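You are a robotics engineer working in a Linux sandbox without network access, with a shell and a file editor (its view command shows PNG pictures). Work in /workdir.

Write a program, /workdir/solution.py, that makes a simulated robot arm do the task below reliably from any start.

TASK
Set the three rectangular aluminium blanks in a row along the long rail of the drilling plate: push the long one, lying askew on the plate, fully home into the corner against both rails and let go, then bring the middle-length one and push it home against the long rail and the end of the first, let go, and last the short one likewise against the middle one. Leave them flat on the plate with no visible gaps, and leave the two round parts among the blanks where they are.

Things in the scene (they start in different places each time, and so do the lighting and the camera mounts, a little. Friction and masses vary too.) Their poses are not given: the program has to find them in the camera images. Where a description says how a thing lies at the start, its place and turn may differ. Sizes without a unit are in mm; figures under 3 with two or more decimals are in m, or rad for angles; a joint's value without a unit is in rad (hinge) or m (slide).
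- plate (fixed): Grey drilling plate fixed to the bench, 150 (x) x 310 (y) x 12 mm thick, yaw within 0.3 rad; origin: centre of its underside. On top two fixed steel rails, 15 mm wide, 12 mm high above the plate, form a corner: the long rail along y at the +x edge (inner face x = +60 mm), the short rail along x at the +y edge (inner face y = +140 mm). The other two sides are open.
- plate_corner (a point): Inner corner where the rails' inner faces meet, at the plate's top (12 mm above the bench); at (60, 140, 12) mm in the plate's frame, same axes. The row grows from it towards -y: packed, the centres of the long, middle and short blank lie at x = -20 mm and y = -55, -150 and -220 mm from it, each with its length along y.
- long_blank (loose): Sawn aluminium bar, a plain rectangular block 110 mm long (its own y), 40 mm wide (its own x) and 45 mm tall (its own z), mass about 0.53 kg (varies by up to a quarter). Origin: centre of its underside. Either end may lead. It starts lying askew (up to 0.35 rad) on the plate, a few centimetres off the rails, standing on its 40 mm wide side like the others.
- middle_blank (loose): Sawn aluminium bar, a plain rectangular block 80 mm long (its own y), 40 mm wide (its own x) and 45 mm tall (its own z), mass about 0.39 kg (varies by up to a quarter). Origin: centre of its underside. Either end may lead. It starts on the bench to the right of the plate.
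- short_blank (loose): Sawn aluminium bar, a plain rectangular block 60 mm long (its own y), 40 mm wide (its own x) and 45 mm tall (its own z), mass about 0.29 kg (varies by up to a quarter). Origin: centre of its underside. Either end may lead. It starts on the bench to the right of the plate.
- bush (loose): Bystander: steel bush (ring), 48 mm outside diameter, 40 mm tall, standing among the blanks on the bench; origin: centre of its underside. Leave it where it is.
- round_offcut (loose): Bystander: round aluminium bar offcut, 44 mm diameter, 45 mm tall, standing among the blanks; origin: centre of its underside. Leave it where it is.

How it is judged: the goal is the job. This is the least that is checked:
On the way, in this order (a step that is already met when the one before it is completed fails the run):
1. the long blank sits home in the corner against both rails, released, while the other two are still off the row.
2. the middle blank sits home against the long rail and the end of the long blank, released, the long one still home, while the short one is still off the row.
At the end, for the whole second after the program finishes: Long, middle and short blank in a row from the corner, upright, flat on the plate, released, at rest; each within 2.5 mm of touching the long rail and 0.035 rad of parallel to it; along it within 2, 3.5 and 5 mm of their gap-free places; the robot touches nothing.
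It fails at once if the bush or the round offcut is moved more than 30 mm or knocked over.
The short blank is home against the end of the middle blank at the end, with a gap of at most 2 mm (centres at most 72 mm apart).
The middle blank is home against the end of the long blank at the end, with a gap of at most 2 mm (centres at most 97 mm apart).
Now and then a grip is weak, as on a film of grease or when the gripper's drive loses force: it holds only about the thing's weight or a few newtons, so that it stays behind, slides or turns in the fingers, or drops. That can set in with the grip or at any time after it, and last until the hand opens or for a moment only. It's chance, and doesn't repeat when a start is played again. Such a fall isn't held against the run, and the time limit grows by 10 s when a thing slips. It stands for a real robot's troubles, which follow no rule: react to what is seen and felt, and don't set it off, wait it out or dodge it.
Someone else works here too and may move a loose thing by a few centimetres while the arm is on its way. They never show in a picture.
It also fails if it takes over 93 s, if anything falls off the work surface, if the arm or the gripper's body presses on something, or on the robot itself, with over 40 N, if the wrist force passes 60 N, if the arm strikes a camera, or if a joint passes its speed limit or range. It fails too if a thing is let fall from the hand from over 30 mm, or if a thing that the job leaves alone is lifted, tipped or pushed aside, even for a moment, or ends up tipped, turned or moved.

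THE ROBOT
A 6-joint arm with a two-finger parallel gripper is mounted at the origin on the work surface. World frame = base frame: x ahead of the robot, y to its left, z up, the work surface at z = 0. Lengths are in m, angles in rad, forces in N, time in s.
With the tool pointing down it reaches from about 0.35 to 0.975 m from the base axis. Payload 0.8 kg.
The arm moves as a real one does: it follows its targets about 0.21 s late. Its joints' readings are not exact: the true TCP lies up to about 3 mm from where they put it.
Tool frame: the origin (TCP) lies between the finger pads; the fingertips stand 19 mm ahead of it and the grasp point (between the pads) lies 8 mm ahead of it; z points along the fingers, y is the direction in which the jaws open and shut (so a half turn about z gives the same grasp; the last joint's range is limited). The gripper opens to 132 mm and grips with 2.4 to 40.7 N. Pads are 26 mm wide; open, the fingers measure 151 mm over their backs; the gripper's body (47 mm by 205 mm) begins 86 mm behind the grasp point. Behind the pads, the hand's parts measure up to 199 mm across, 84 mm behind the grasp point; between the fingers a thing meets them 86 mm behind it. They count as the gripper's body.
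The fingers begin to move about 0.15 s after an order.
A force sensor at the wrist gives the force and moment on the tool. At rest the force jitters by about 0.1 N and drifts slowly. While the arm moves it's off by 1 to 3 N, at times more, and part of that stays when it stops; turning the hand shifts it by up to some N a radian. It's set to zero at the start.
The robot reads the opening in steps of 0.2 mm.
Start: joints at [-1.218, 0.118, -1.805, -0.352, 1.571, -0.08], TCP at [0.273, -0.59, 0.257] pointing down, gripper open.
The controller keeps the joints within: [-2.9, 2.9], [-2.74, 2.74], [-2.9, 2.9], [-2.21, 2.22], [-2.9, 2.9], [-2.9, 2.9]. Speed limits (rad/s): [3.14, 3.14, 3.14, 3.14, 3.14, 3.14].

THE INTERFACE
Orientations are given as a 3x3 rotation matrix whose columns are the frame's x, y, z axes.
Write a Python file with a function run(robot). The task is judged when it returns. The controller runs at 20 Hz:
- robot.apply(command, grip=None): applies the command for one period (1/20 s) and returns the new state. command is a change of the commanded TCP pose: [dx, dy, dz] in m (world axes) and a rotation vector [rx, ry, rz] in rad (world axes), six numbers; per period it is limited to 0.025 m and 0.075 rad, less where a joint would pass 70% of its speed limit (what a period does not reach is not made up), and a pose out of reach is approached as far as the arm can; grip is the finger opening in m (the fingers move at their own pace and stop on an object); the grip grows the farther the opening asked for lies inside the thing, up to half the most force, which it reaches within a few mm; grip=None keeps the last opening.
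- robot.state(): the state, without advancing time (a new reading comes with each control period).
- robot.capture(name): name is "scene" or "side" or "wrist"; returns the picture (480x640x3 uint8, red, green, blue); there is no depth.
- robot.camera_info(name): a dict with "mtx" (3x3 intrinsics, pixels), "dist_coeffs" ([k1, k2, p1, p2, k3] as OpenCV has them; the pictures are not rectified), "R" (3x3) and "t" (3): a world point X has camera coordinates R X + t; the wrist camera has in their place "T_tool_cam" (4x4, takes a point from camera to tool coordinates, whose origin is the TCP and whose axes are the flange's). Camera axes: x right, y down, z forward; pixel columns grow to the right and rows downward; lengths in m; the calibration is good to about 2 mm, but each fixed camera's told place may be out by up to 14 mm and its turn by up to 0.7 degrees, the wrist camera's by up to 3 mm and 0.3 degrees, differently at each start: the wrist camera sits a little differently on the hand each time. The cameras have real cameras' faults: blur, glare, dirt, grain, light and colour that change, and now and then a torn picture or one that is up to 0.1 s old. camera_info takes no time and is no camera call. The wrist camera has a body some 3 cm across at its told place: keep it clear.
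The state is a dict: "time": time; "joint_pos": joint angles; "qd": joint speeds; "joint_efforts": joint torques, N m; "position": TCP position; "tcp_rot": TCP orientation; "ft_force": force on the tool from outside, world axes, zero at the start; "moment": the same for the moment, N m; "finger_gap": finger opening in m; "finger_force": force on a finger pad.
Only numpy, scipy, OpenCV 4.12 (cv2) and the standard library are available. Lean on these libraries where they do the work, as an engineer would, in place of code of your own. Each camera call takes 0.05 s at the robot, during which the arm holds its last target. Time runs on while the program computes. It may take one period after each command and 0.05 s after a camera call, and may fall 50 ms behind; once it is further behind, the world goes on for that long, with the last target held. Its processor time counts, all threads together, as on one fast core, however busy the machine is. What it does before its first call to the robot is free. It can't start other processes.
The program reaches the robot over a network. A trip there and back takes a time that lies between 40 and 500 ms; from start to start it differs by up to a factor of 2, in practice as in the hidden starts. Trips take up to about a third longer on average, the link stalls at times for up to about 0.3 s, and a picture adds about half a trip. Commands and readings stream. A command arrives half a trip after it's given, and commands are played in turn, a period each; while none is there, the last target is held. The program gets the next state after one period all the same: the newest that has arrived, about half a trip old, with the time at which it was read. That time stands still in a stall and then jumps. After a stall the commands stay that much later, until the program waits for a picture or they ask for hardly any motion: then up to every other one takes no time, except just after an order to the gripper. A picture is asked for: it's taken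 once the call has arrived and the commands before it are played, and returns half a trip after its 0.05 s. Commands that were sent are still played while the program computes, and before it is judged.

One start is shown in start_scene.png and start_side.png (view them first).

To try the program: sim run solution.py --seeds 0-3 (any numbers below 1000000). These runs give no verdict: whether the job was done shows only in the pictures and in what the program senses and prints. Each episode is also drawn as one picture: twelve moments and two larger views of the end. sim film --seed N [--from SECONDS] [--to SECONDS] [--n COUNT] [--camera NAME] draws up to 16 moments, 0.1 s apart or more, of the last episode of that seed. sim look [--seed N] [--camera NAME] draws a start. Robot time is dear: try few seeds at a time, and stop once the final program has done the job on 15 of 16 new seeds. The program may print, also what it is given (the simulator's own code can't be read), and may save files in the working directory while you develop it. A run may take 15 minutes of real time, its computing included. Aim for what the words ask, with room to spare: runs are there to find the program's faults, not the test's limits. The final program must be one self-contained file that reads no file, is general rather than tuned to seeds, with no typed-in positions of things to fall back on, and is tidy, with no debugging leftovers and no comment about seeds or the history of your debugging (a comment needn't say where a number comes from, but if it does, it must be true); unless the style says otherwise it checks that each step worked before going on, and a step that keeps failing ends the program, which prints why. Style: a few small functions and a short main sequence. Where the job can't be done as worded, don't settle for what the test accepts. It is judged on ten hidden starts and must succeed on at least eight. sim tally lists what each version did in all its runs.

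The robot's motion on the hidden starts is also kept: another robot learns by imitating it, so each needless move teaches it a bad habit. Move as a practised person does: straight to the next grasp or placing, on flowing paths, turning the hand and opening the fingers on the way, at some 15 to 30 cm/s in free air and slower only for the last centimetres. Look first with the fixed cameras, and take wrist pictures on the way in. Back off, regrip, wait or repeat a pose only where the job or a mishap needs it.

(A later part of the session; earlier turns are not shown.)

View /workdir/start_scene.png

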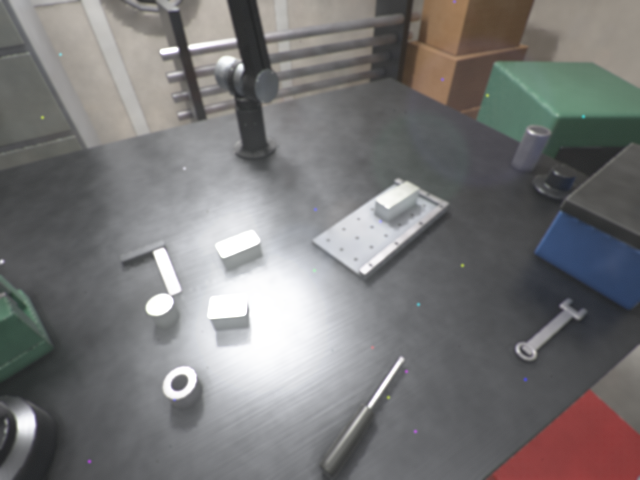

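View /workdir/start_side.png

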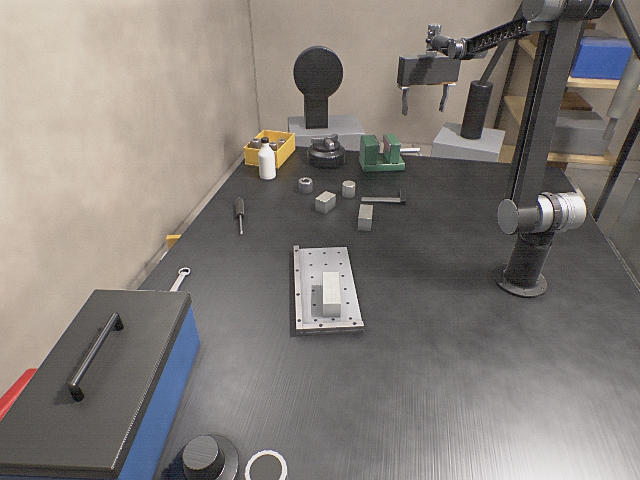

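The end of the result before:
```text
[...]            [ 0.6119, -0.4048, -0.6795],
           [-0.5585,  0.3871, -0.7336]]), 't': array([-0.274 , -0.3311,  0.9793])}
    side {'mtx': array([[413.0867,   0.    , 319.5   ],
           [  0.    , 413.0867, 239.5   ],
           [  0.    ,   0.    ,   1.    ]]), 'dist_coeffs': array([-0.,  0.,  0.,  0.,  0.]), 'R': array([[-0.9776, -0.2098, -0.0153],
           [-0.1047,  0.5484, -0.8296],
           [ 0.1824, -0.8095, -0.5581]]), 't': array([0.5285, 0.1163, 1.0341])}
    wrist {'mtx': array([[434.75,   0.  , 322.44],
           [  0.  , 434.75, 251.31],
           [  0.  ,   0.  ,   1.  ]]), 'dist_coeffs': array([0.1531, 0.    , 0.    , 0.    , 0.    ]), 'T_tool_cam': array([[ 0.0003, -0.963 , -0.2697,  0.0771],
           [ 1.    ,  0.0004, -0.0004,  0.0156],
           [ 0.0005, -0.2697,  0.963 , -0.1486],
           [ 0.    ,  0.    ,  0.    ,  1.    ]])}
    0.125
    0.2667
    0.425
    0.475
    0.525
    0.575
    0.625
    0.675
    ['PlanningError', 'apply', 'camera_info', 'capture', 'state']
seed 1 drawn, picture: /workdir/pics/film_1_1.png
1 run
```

```bash
cd /workdir; cat > probe1.py <<'E'
import numpy as np, pickle, time
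from scipy.spatial.transform import Rotation as Rot
def down(a):
    c,s=np.cos(a),np.sin(a)
    return np.array([[c,s,0],[s,-c,0],[0,0,-1.]])
def run(robot):
    np.set_printoptions(precision=4,suppress=True)
    D={'info':{n:robot.camera_info(n) for n in ("scene","side","wrist")},'w':[],'log':[]}
    D['scene']=robot.capture('scene');D['side']=robot.capture('side')
    s=robot.state(); p=s['position'].copy(); R=s['tcp_rot'].copy()
    def go(q,Q,T):
        nonlocal p,R
        n=int(T*20); rv=Rot.from_matrix(Q@R.T).as_rotvec(); d=q-p
        u=np.linspace(0,1,n+1); u=u*u*(3-2*u)
        for du in np.diff(u): D['log'].append(robot.apply(np.r_[d*du,rv*du]))
        p,R=q,Q
        for i in range(8): D['log'].append(robot.apply(np.zeros(6)))
        im=robot.capture('wrist'); D['w'].append((im,robot.state()))
        print(q,robot.state()['position'],robot.state()['time'],robot.state()['joint_pos'])
    go(np.array([.53,-.28,.17]),down(-.5),1.7)
    go(np.array([.55,.10,.15]),down(0),1.7)
    name='data/a_%d.pkl'%int(abs(D['info']['scene']['t'][0])*1e6)
    pickle.dump(D,open(name,'wb')); print(name)
E
python3 -c "
import numpy as np
R=np.array([[ 0.56  ,  0.8284,  0.0108],[ 0.6119, -0.4048, -0.6795],[-0.5585,  0.3871, -0.7336]]);t=np.array([-0.274 , -0.3311,  0.9793])
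C=-R.T@t;print(C)
for u,v,z in [(219,247,.045),(178,276,.045),(190,338,.045),(279,322,.04),(391,206,.057),(295,260,.012),(350,293,.024),(444,213,.024),(230,140,0)]:
  d=R.T@np.array([(u-323)/334,(v-247)/334,1]);print(C+d*(z-C[2])/d[2])
R=np.array([[-0.9776, -0.2098, -0.0153],[-0.1047,  0.5484, -0.8296],[ 0.1824, -0.8095, -0.5581]]);print(-R.T@[0.5285, 0.1163, 1.0341])
"
```

```text
[ 0.90297914 -0.28613471  0.49639123]
[ 0.45409403 -0.20702696  0.045     ]
[ 0.47921782 -0.29048396  0.045     ]
[ 0.60233389 -0.31208346  0.045     ]
[ 0.64852564 -0.1899459   0.04      ]
[0.55064576 0.12440933 0.057     ]
[ 0.53273775 -0.09395917  0.012     ]
[ 0.65775001 -0.05842283  0.024     ]
[0.60409291 0.23481711 0.024     ]
[ 3.20554754e-02 -1.24389443e-02  5.55111512e-17]
[0.34021837 0.88420433 0.68169974]
```

```bash
cd /workdir; sim run probe1.py --seeds 0-5; ls data
```

```text
seed 0: ran (6.03 s)
  peaks (forces smoothed over 0.04 s; joint_speed as a share of its limit): {'wrist_N': 1.86, 'joint_speed': 0.19}
  printed:
    [ 0.53 -0.28  0.17] [ 0.5293 -0.2828  0.1757] 2.4833 [-0.5761  0.09   -2.0395 -0.5777  1.5679 -0.0758]
    [0.55 0.1  0.15] [0.5512 0.097  0.1573] 4.7083 [ 0.0819  0.0249 -2.1577 -0.6339  1.5695  0.0827]
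    data/a_238774.pkl
seed 1: ran (6.14 s)
  peaks (forces smoothed over 0.04 s; joint_speed as a share of its limit): {'wrist_N': 1.94, 'joint_speed': 0.19}
  printed:
    [ 0.53 -0.28  0.17] [ 0.5296 -0.2818  0.1752] 2.5417 [-0.5759  0.0904 -2.0399 -0.5774  1.572  -0.0755]
    [0.55 0.1  0.15] [0.5512 0.0969 0.157 ] 4.8083 [ 0.0823  0.0256 -2.1575 -0.6336  1.5681  0.0831]
    data/a_274041.pkl
seed 2: ran (6.05 s)
  peaks (forces smoothed over 0.04 s; joint_speed as a share of its limit): {'wrist_N': 1.92, 'joint_speed': 0.19}; upsets: ['middle_blank was moved 19 mm at 2.8 s']
  printed:
    [ 0.53 -0.28  0.17] [ 0.5293 -0.2826  0.1754] 2.4833 [-0.5759  0.0904 -2.0396 -0.5774  1.568  -0.0756]
    [0.55 0.1  0.15] [0.5512 0.0971 0.157 ] 4.725 [ 0.0822  0.0256 -2.1575 -0.6336  1.5694  0.0829]
    data/a_222307.pkl
seed 3: ran (5.95 s)
  peaks (forces smoothed over 0.04 s; joint_speed as a share of its limit): {'wrist_N': 1.91, 'joint_speed': 0.19}; upsets: ['middle_blank was moved 25 mm at 1.1 s']
  printed:
    [ 0.53 -0.28  0.17] [ 0.5294 -0.2831  0.1762] 2.4167 [-0.5764  0.0896 -2.0392 -0.5781  1.5676 -0.0761]
    [0.55 0.1  0.15] [0.5513 0.0967 0.1577] 4.6333 [ 0.0816  0.0241 -2.1579 -0.6343  1.5692  0.0823]
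    data/a_233764.pkl
seed 4: ran (6.07 s)
  peaks (forces smoothed over 0.04 s; joint_speed as a share of its limit): {'wrist_N': 1.91, 'joint_speed': 0.19}
  printed:
    [ 0.53 -0.28  0.17] [ 0.5293 -0.2826  0.1754] 2.4833 [-0.5759  0.0903 -2.0396 -0.5774  1.5682 -0.0756]
    [0.55 0.1  0.15] [0.5511 0.0978 0.157 ] 4.7333 [ 0.0818  0.0254 -2.1576 -0.6336  1.5738  0.0826]
    data/a_237252.pkl
seed 5: ran (5.99 s)
  peaks (forces smoothed over 0.04 s; joint_speed as a share of its limit): {'wrist_N': 1.86, 'joint_speed': 0.2}
  printed:
    [ 0.53 -0.28  0.17] [ 0.5293 -0.2828  0.1758] 2.45 [-0.5761  0.09   -2.0394 -0.5777  1.5678 -0.0758]
    [0.55 0.1  0.15] [0.5512 0.0963 0.1573] 4.6667 [ 0.0819  0.0246 -2.158  -0.6339  1.5663  0.0819]
    data/a_253502.pkl
seed 0 drawn, picture: /workdir/pics/film_7_0.png
seed 1 drawn, picture: /workdir/pics/film_7_1.png
seed 2 drawn, picture: /workdir/pics/film_7_2.png
seed 3 drawn, picture: /workdir/pics/film_7_3.png
seed 4 drawn, picture: /workdir/pics/film_7_4.png
seed 5 drawn, picture: /workdir/pics/film_7_5.png
6 run
a_222307.pkl
a_233764.pkl
a_237252.pkl
a_238774.pkl
a_253502.pkl
a_274041.pkl
```

```bash
cd /workdir; python3 -c "
import cv2,numpy as np,pickle
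fs=['238774','274041','222307','233764','237252','253502']
D=[pickle.load(open(f'data/a_{f}.pkl','rb')) for f in fs]
for k in (0,1):
  cv2.imwrite(f'm{k}.png',np.vstack([np.hstack([d['scene'],d['w'][0][0],d['w'][1][0]]) for d in D[3*k:3*k+3]])[...,::-1])
np.set_printoptions(precision=4,suppress=True,linewidth=200)
for s in D[1]['log'][:48]: print(round(s['time'],3),s['position'],s['ft_force'],s['tcp_rot'][:,2])
for d in D: print(d['info']['wrist']['T_tool_cam'][:3].ravel(), d['info']['wrist']['mtx'].ravel()[[0,2,5]],d['info']['wrist']['dist_coeffs'][0])
"
```

View /workdir/m0.png

View /workdir/m1.png

```text
0.317 [ 0.2709 -0.5871  0.2493] [0.0363 0.4634 0.5206] [-0.0106  0.0219 -0.9997]
0.367 [ 0.2708 -0.5868  0.2488] [ 0.4101  0.4106 -0.5589] [-0.011   0.0233 -0.9997]
0.417 [ 0.271  -0.5873  0.2497] [0.1619 0.8225 0.3554] [-0.0103  0.0209 -0.9997]
0.467 [ 0.2712 -0.5877  0.2503] [0.0917 0.6381 0.8936] [-0.0097  0.0195 -0.9998]
0.517 [ 0.2712 -0.5876  0.2497] [-0.6251  0.6825  0.1538] [-0.0101  0.0194 -0.9998]
0.567 [ 0.2715 -0.5877  0.2498] [ 0.4693  0.5753 -0.0736] [-0.0093  0.0174 -0.9998]
0.617 [ 0.2722 -0.5883  0.2524] [-0.416   0.0713 -0.2351] [-0.0062  0.0095 -0.9999]
0.667 [ 0.2734 -0.5876  0.2551] [-2.1172 -0.7936  0.0172] [-0.0119 -0.0021 -0.9999]
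0.717 [ 0.2807 -0.5818  0.2553] [ 0.475  -0.3234 -0.6196] [ 0.0012 -0.0003 -1.    ]
0.767 [ 0.2871 -0.5744  0.2533] [ 0.6221  1.0179 -0.2018] [ 0.0037  0.0021 -1.    ]
0.817 [ 0.2929 -0.5668  0.2507] [-0.1907  0.9197 -0.713 ] [ 0.003   0.0029 -1.    ]
0.867 [ 0.2981 -0.5593  0.2486] [-0.8871  0.0908 -0.7494] [-0.0047 -0.0013 -1.    ]
0.917 [ 0.3067 -0.5502  0.2467] [-0.872   0.3871 -0.377 ] [ 0.0007 -0.0007 -1.    ]
0.967 [ 0.3153 -0.5405  0.2446] [1.1322 0.5735 0.0365] [ 0.0001 -0.0024 -1.    ]
1.017 [ 0.3241 -0.5302  0.242 ] [ 0.3567 -0.6777  1.0119] [ 0.0001 -0.0032 -1.    ]
1.067 [ 0.3333 -0.5193  0.2391] [-1.3229 -0.1039  0.3131] [-0.0003 -0.0042 -1.    ]
1.117 [ 0.3435 -0.5076  0.2361] [-0.6918 -0.1183 -0.3475] [ 0.0014 -0.0042 -1.    ]
1.167 [ 0.354  -0.4955  0.233 ] [-1.2908 -0.2289 -1.4661] [ 0.0022 -0.0049 -1.    ]
1.217 [ 0.3646 -0.483   0.2298] [ 0.1973  0.66   -0.0506] [ 0.003  -0.0056 -1.    ]
1.267 [ 0.3756 -0.4702  0.2265] [0.8009 1.2716 0.7295] [ 0.0039 -0.0062 -1.    ]
1.317 [ 0.3868 -0.4571  0.2231] [0.5332 0.2686 1.7996] [ 0.0049 -0.0066 -1.    ]
1.358 [ 0.3961 -0.4461  0.2203] [1.3159 0.8187 0.8979] [ 0.0057 -0.007  -1.    ]
1.417 [ 0.4092 -0.4306  0.2162] [ 1.7176  0.8052 -0.0499] [ 0.0068 -0.0075 -0.9999]
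1.467 [ 0.4204 -0.4174  0.2128] [ 1.512   2.0149 -1.1862] [ 0.0078 -0.0079 -0.9999]
1.517 [ 0.4312 -0.4041  0.2096] [0.8372 0.0391 0.4366] [ 0.0089 -0.0082 -0.9999]
1.567 [ 0.442  -0.391   0.2073] [ 0.3687  1.694  -0.95  ] [ 0.0108 -0.0099 -0.9999]
1.617 [ 0.4528 -0.3784  0.206 ] [-0.7123  3.3422 -1.2065] [ 0.0141 -0.0127 -0.9998]
1.667 [ 0.4638 -0.3659  0.2045] [-0.8816  2.5881  0.2923] [ 0.0175 -0.0149 -0.9997]
1.717 [ 0.4742 -0.353   0.2021] [-0.1211  0.6392 -0.0882] [ 0.019  -0.0152 -0.9997]
1.767 [ 0.4843 -0.34    0.1991] [-0.208   2.4503  0.38  ] [ 0.021  -0.0127 -0.9997]
1.817 [ 0.4942 -0.3275  0.1964] [2.007  3.5258 0.9312] [ 0.0313 -0.0004 -0.9995]
1.867 [ 0.4996 -0.3208  0.1941] [0.3622 1.8607 2.8761] [ 0.0211 -0.0145 -0.9997]
1.917 [ 0.5066 -0.3125  0.1919] [1.121  1.3549 1.27  ] [ 0.0228 -0.0139 -0.9996]
1.967 [ 0.5136 -0.3031  0.1896] [0.7702 2.9704 0.8241] [ 0.0267 -0.0085 -0.9996]
2.017 [ 0.5199 -0.2939  0.1871] [ 1.07    2.6039 -0.435 ] [ 0.0302 -0.0013 -0.9995]
2.067 [ 0.5235 -0.289   0.1847] [ 0.8208  2.0545 -0.1368] [ 0.0269 -0.0046 -0.9996]
2.117 [ 0.5259 -0.286   0.1826] [ 0.8017  1.6466 -0.1   ] [ 0.0244 -0.0067 -0.9997]
2.167 [ 0.5277 -0.2833  0.1805] [ 1.4232  2.2777 -0.66  ] [ 0.0224 -0.0064 -0.9997]
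2.217 [ 0.529  -0.2815  0.1788] [ 1.6696  1.6614 -0.4194] [ 0.0212 -0.0053 -0.9998]
2.267 [ 0.5293 -0.2814  0.1777] [1.4981 1.6474 0.4443] [ 0.0192 -0.0072 -0.9998]
2.308 [ 0.5295 -0.2815  0.1771] [1.2141 1.7982 0.5066] [ 0.0184 -0.008  -0.9998]
2.367 [ 0.5297 -0.2813  0.1763] [1.3232 1.7077 0.0349] [ 0.0176 -0.0076 -0.9998]
2.592 [ 0.5296 -0.2818  0.175 ] [ 0.8104  2.0574 -0.0684] [ 0.0155 -0.0086 -0.9998]
2.642 [ 0.5296 -0.2818  0.1749] [0.9081 2.0163 0.1722] [ 0.0154 -0.0083 -0.9998]
2.692 [ 0.5297 -0.2819  0.175 ] [ 0.6882  1.7605 -0.0854] [ 0.0153 -0.0085 -0.9998]
2.742 [ 0.53   -0.2821  0.1754] [0.5176 1.3282 0.2268] [ 0.0162 -0.0092 -0.9998]
2.792 [ 0.5302 -0.2822  0.1758] [0.8267 1.6712 0.246 ] [ 0.0165 -0.0109 -0.9998]
2.842 [ 0.5301 -0.282   0.1755] [0.786  1.738  0.1077] [ 0.015  -0.0121 -0.9998]
[ 0.0003 -0.963  -0.2697  0.0771  1.      0.0004 -0.0004  0.0156  0.0005 -0.2697  0.963  -0.1486] [434.75 322.44 251.31] 0.1531
[ 0.0003 -0.963  -0.2697  0.0771  1.      0.0004 -0.0004  0.0156  0.0005 -0.2697  0.963  -0.1486] [434.75 322.44 251.31] 0.1531
[ 0.0003 -0.963  -0.2697  0.0771  1.      0.0004 -0.0004  0.0156  0.0005 -0.2697  0.963  -0.1486] [434.75 322.44 251.31] 0.1531
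[ 0.0003 -0.963  -0.2697  0.0771  1.      0.0004 -0.0004  0.0156  0.0005 -0.2697  0.963  -0.1486] [434.75 322.44 251.31] 0.1531
[ 0.0003 -0.963  -0.2697  0.0771  1.      0.0004 -0.0004  0.0156  0.0005 -0.2697  0.963  -0.1486] [434.75 322.44 251.31] 0.1531
[ 0.0003 -0.963  -0.2697  0.0771  1.      0.0004 -0.0004  0.0156  0.0005 -0.2697  0.963  -0.1486] [434.75 322.44 251.31] 0.1531
```

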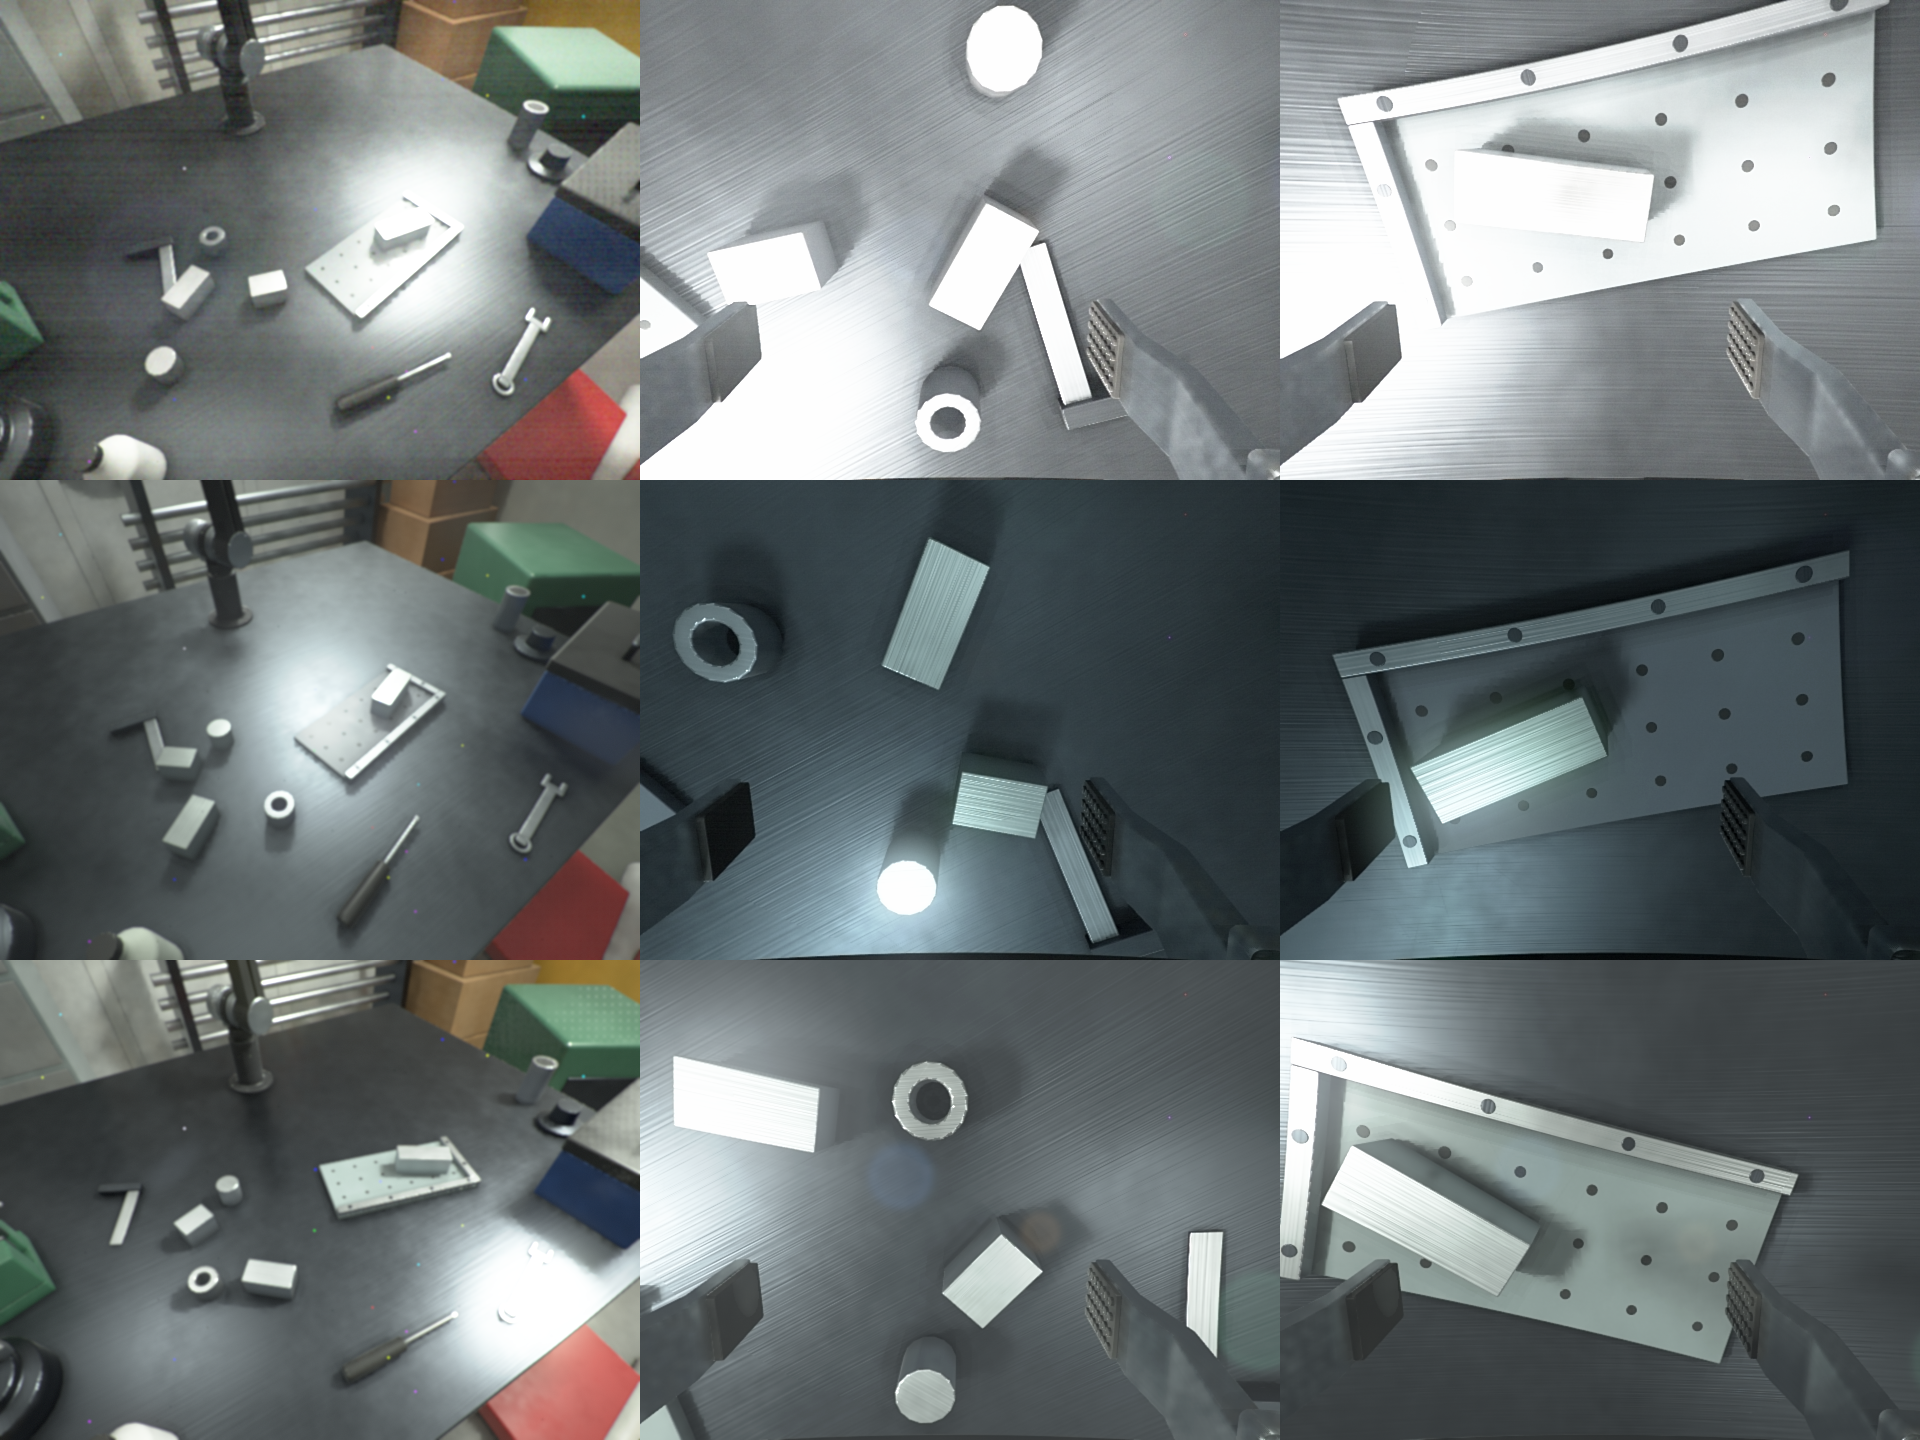

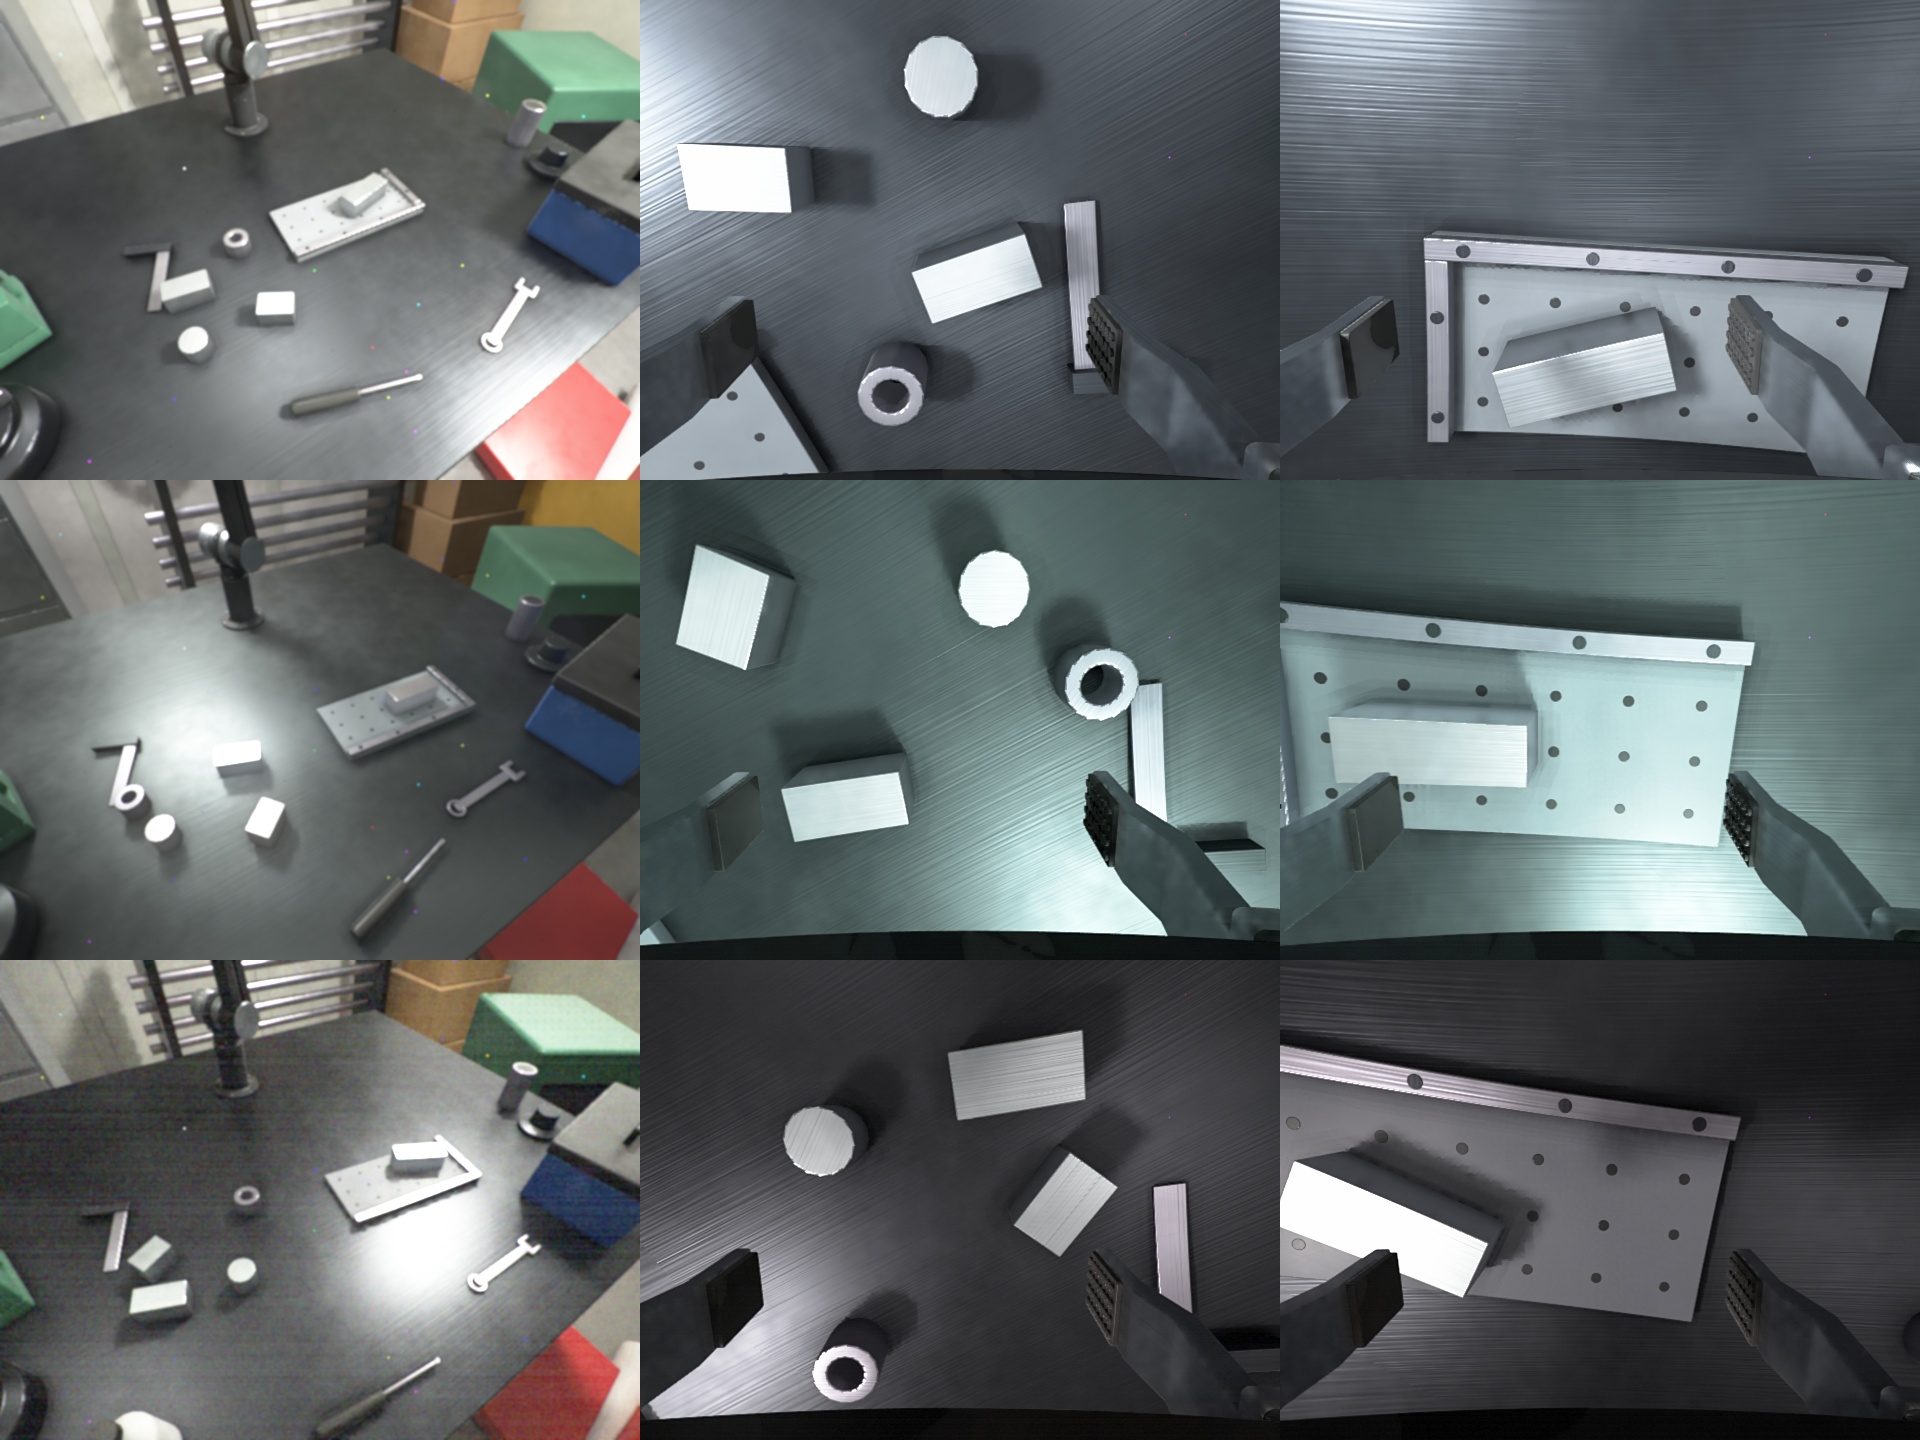

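```bash
cd /workdir; cat > t0.py <<'E'
import cv2,numpy as np,pickle
fs=['238774','274041','222307','233764','237252','253502']
D=[pickle.load(open(f'data/a_{f}.pkl','rb')) for f in fs]
def rect(im,info,R,t,z,x0,y0,res,w,h):
    K=info['mtx'];u=cv2.undistort(im,K,info['dist_coeffs']);P=K@np.c_[R,t]
    A=np.array([[0,res,x0],[res,0,y0],[0,0,z],[0,0,1]])
    return cv2.warpPerspective(u,P@A,(w,h),flags=cv2.WARP_INVERSE_MAP|cv2.INTER_LINEAR)
rows=[]
for d in D:
    rows.append(np.hstack([rect(d[n],d['info'][n],d['info'][n]['R'],d['info'][n]['t'],.045,.35,-.5,.0012,750,330) for n in('scene','side')]))
cv2.imwrite('m0.png',np.vstack(rows)[...,::-1])
rows=[]
for d in D:
    im,s=d['w'][1];T=np.eye(4);T[:3,:3]=s['tcp_rot'];T[:3,3]=s['position'];T=np.linalg.inv(T@d['info']['wrist']['T_tool_cam'])
    rows.append(rect(im,d['info']['wrist'],T[:3,:3],T[:3,3],.012,.42,-.12,.0005,900,560))
cv2.imwrite('m1.png',np.vstack([np.hstack(rows[i:i+2]) for i in (0,2,4)])[...,::-1])
E
python3 t0.py
```

View /workdir/m0.png

View /workdir/m1.png

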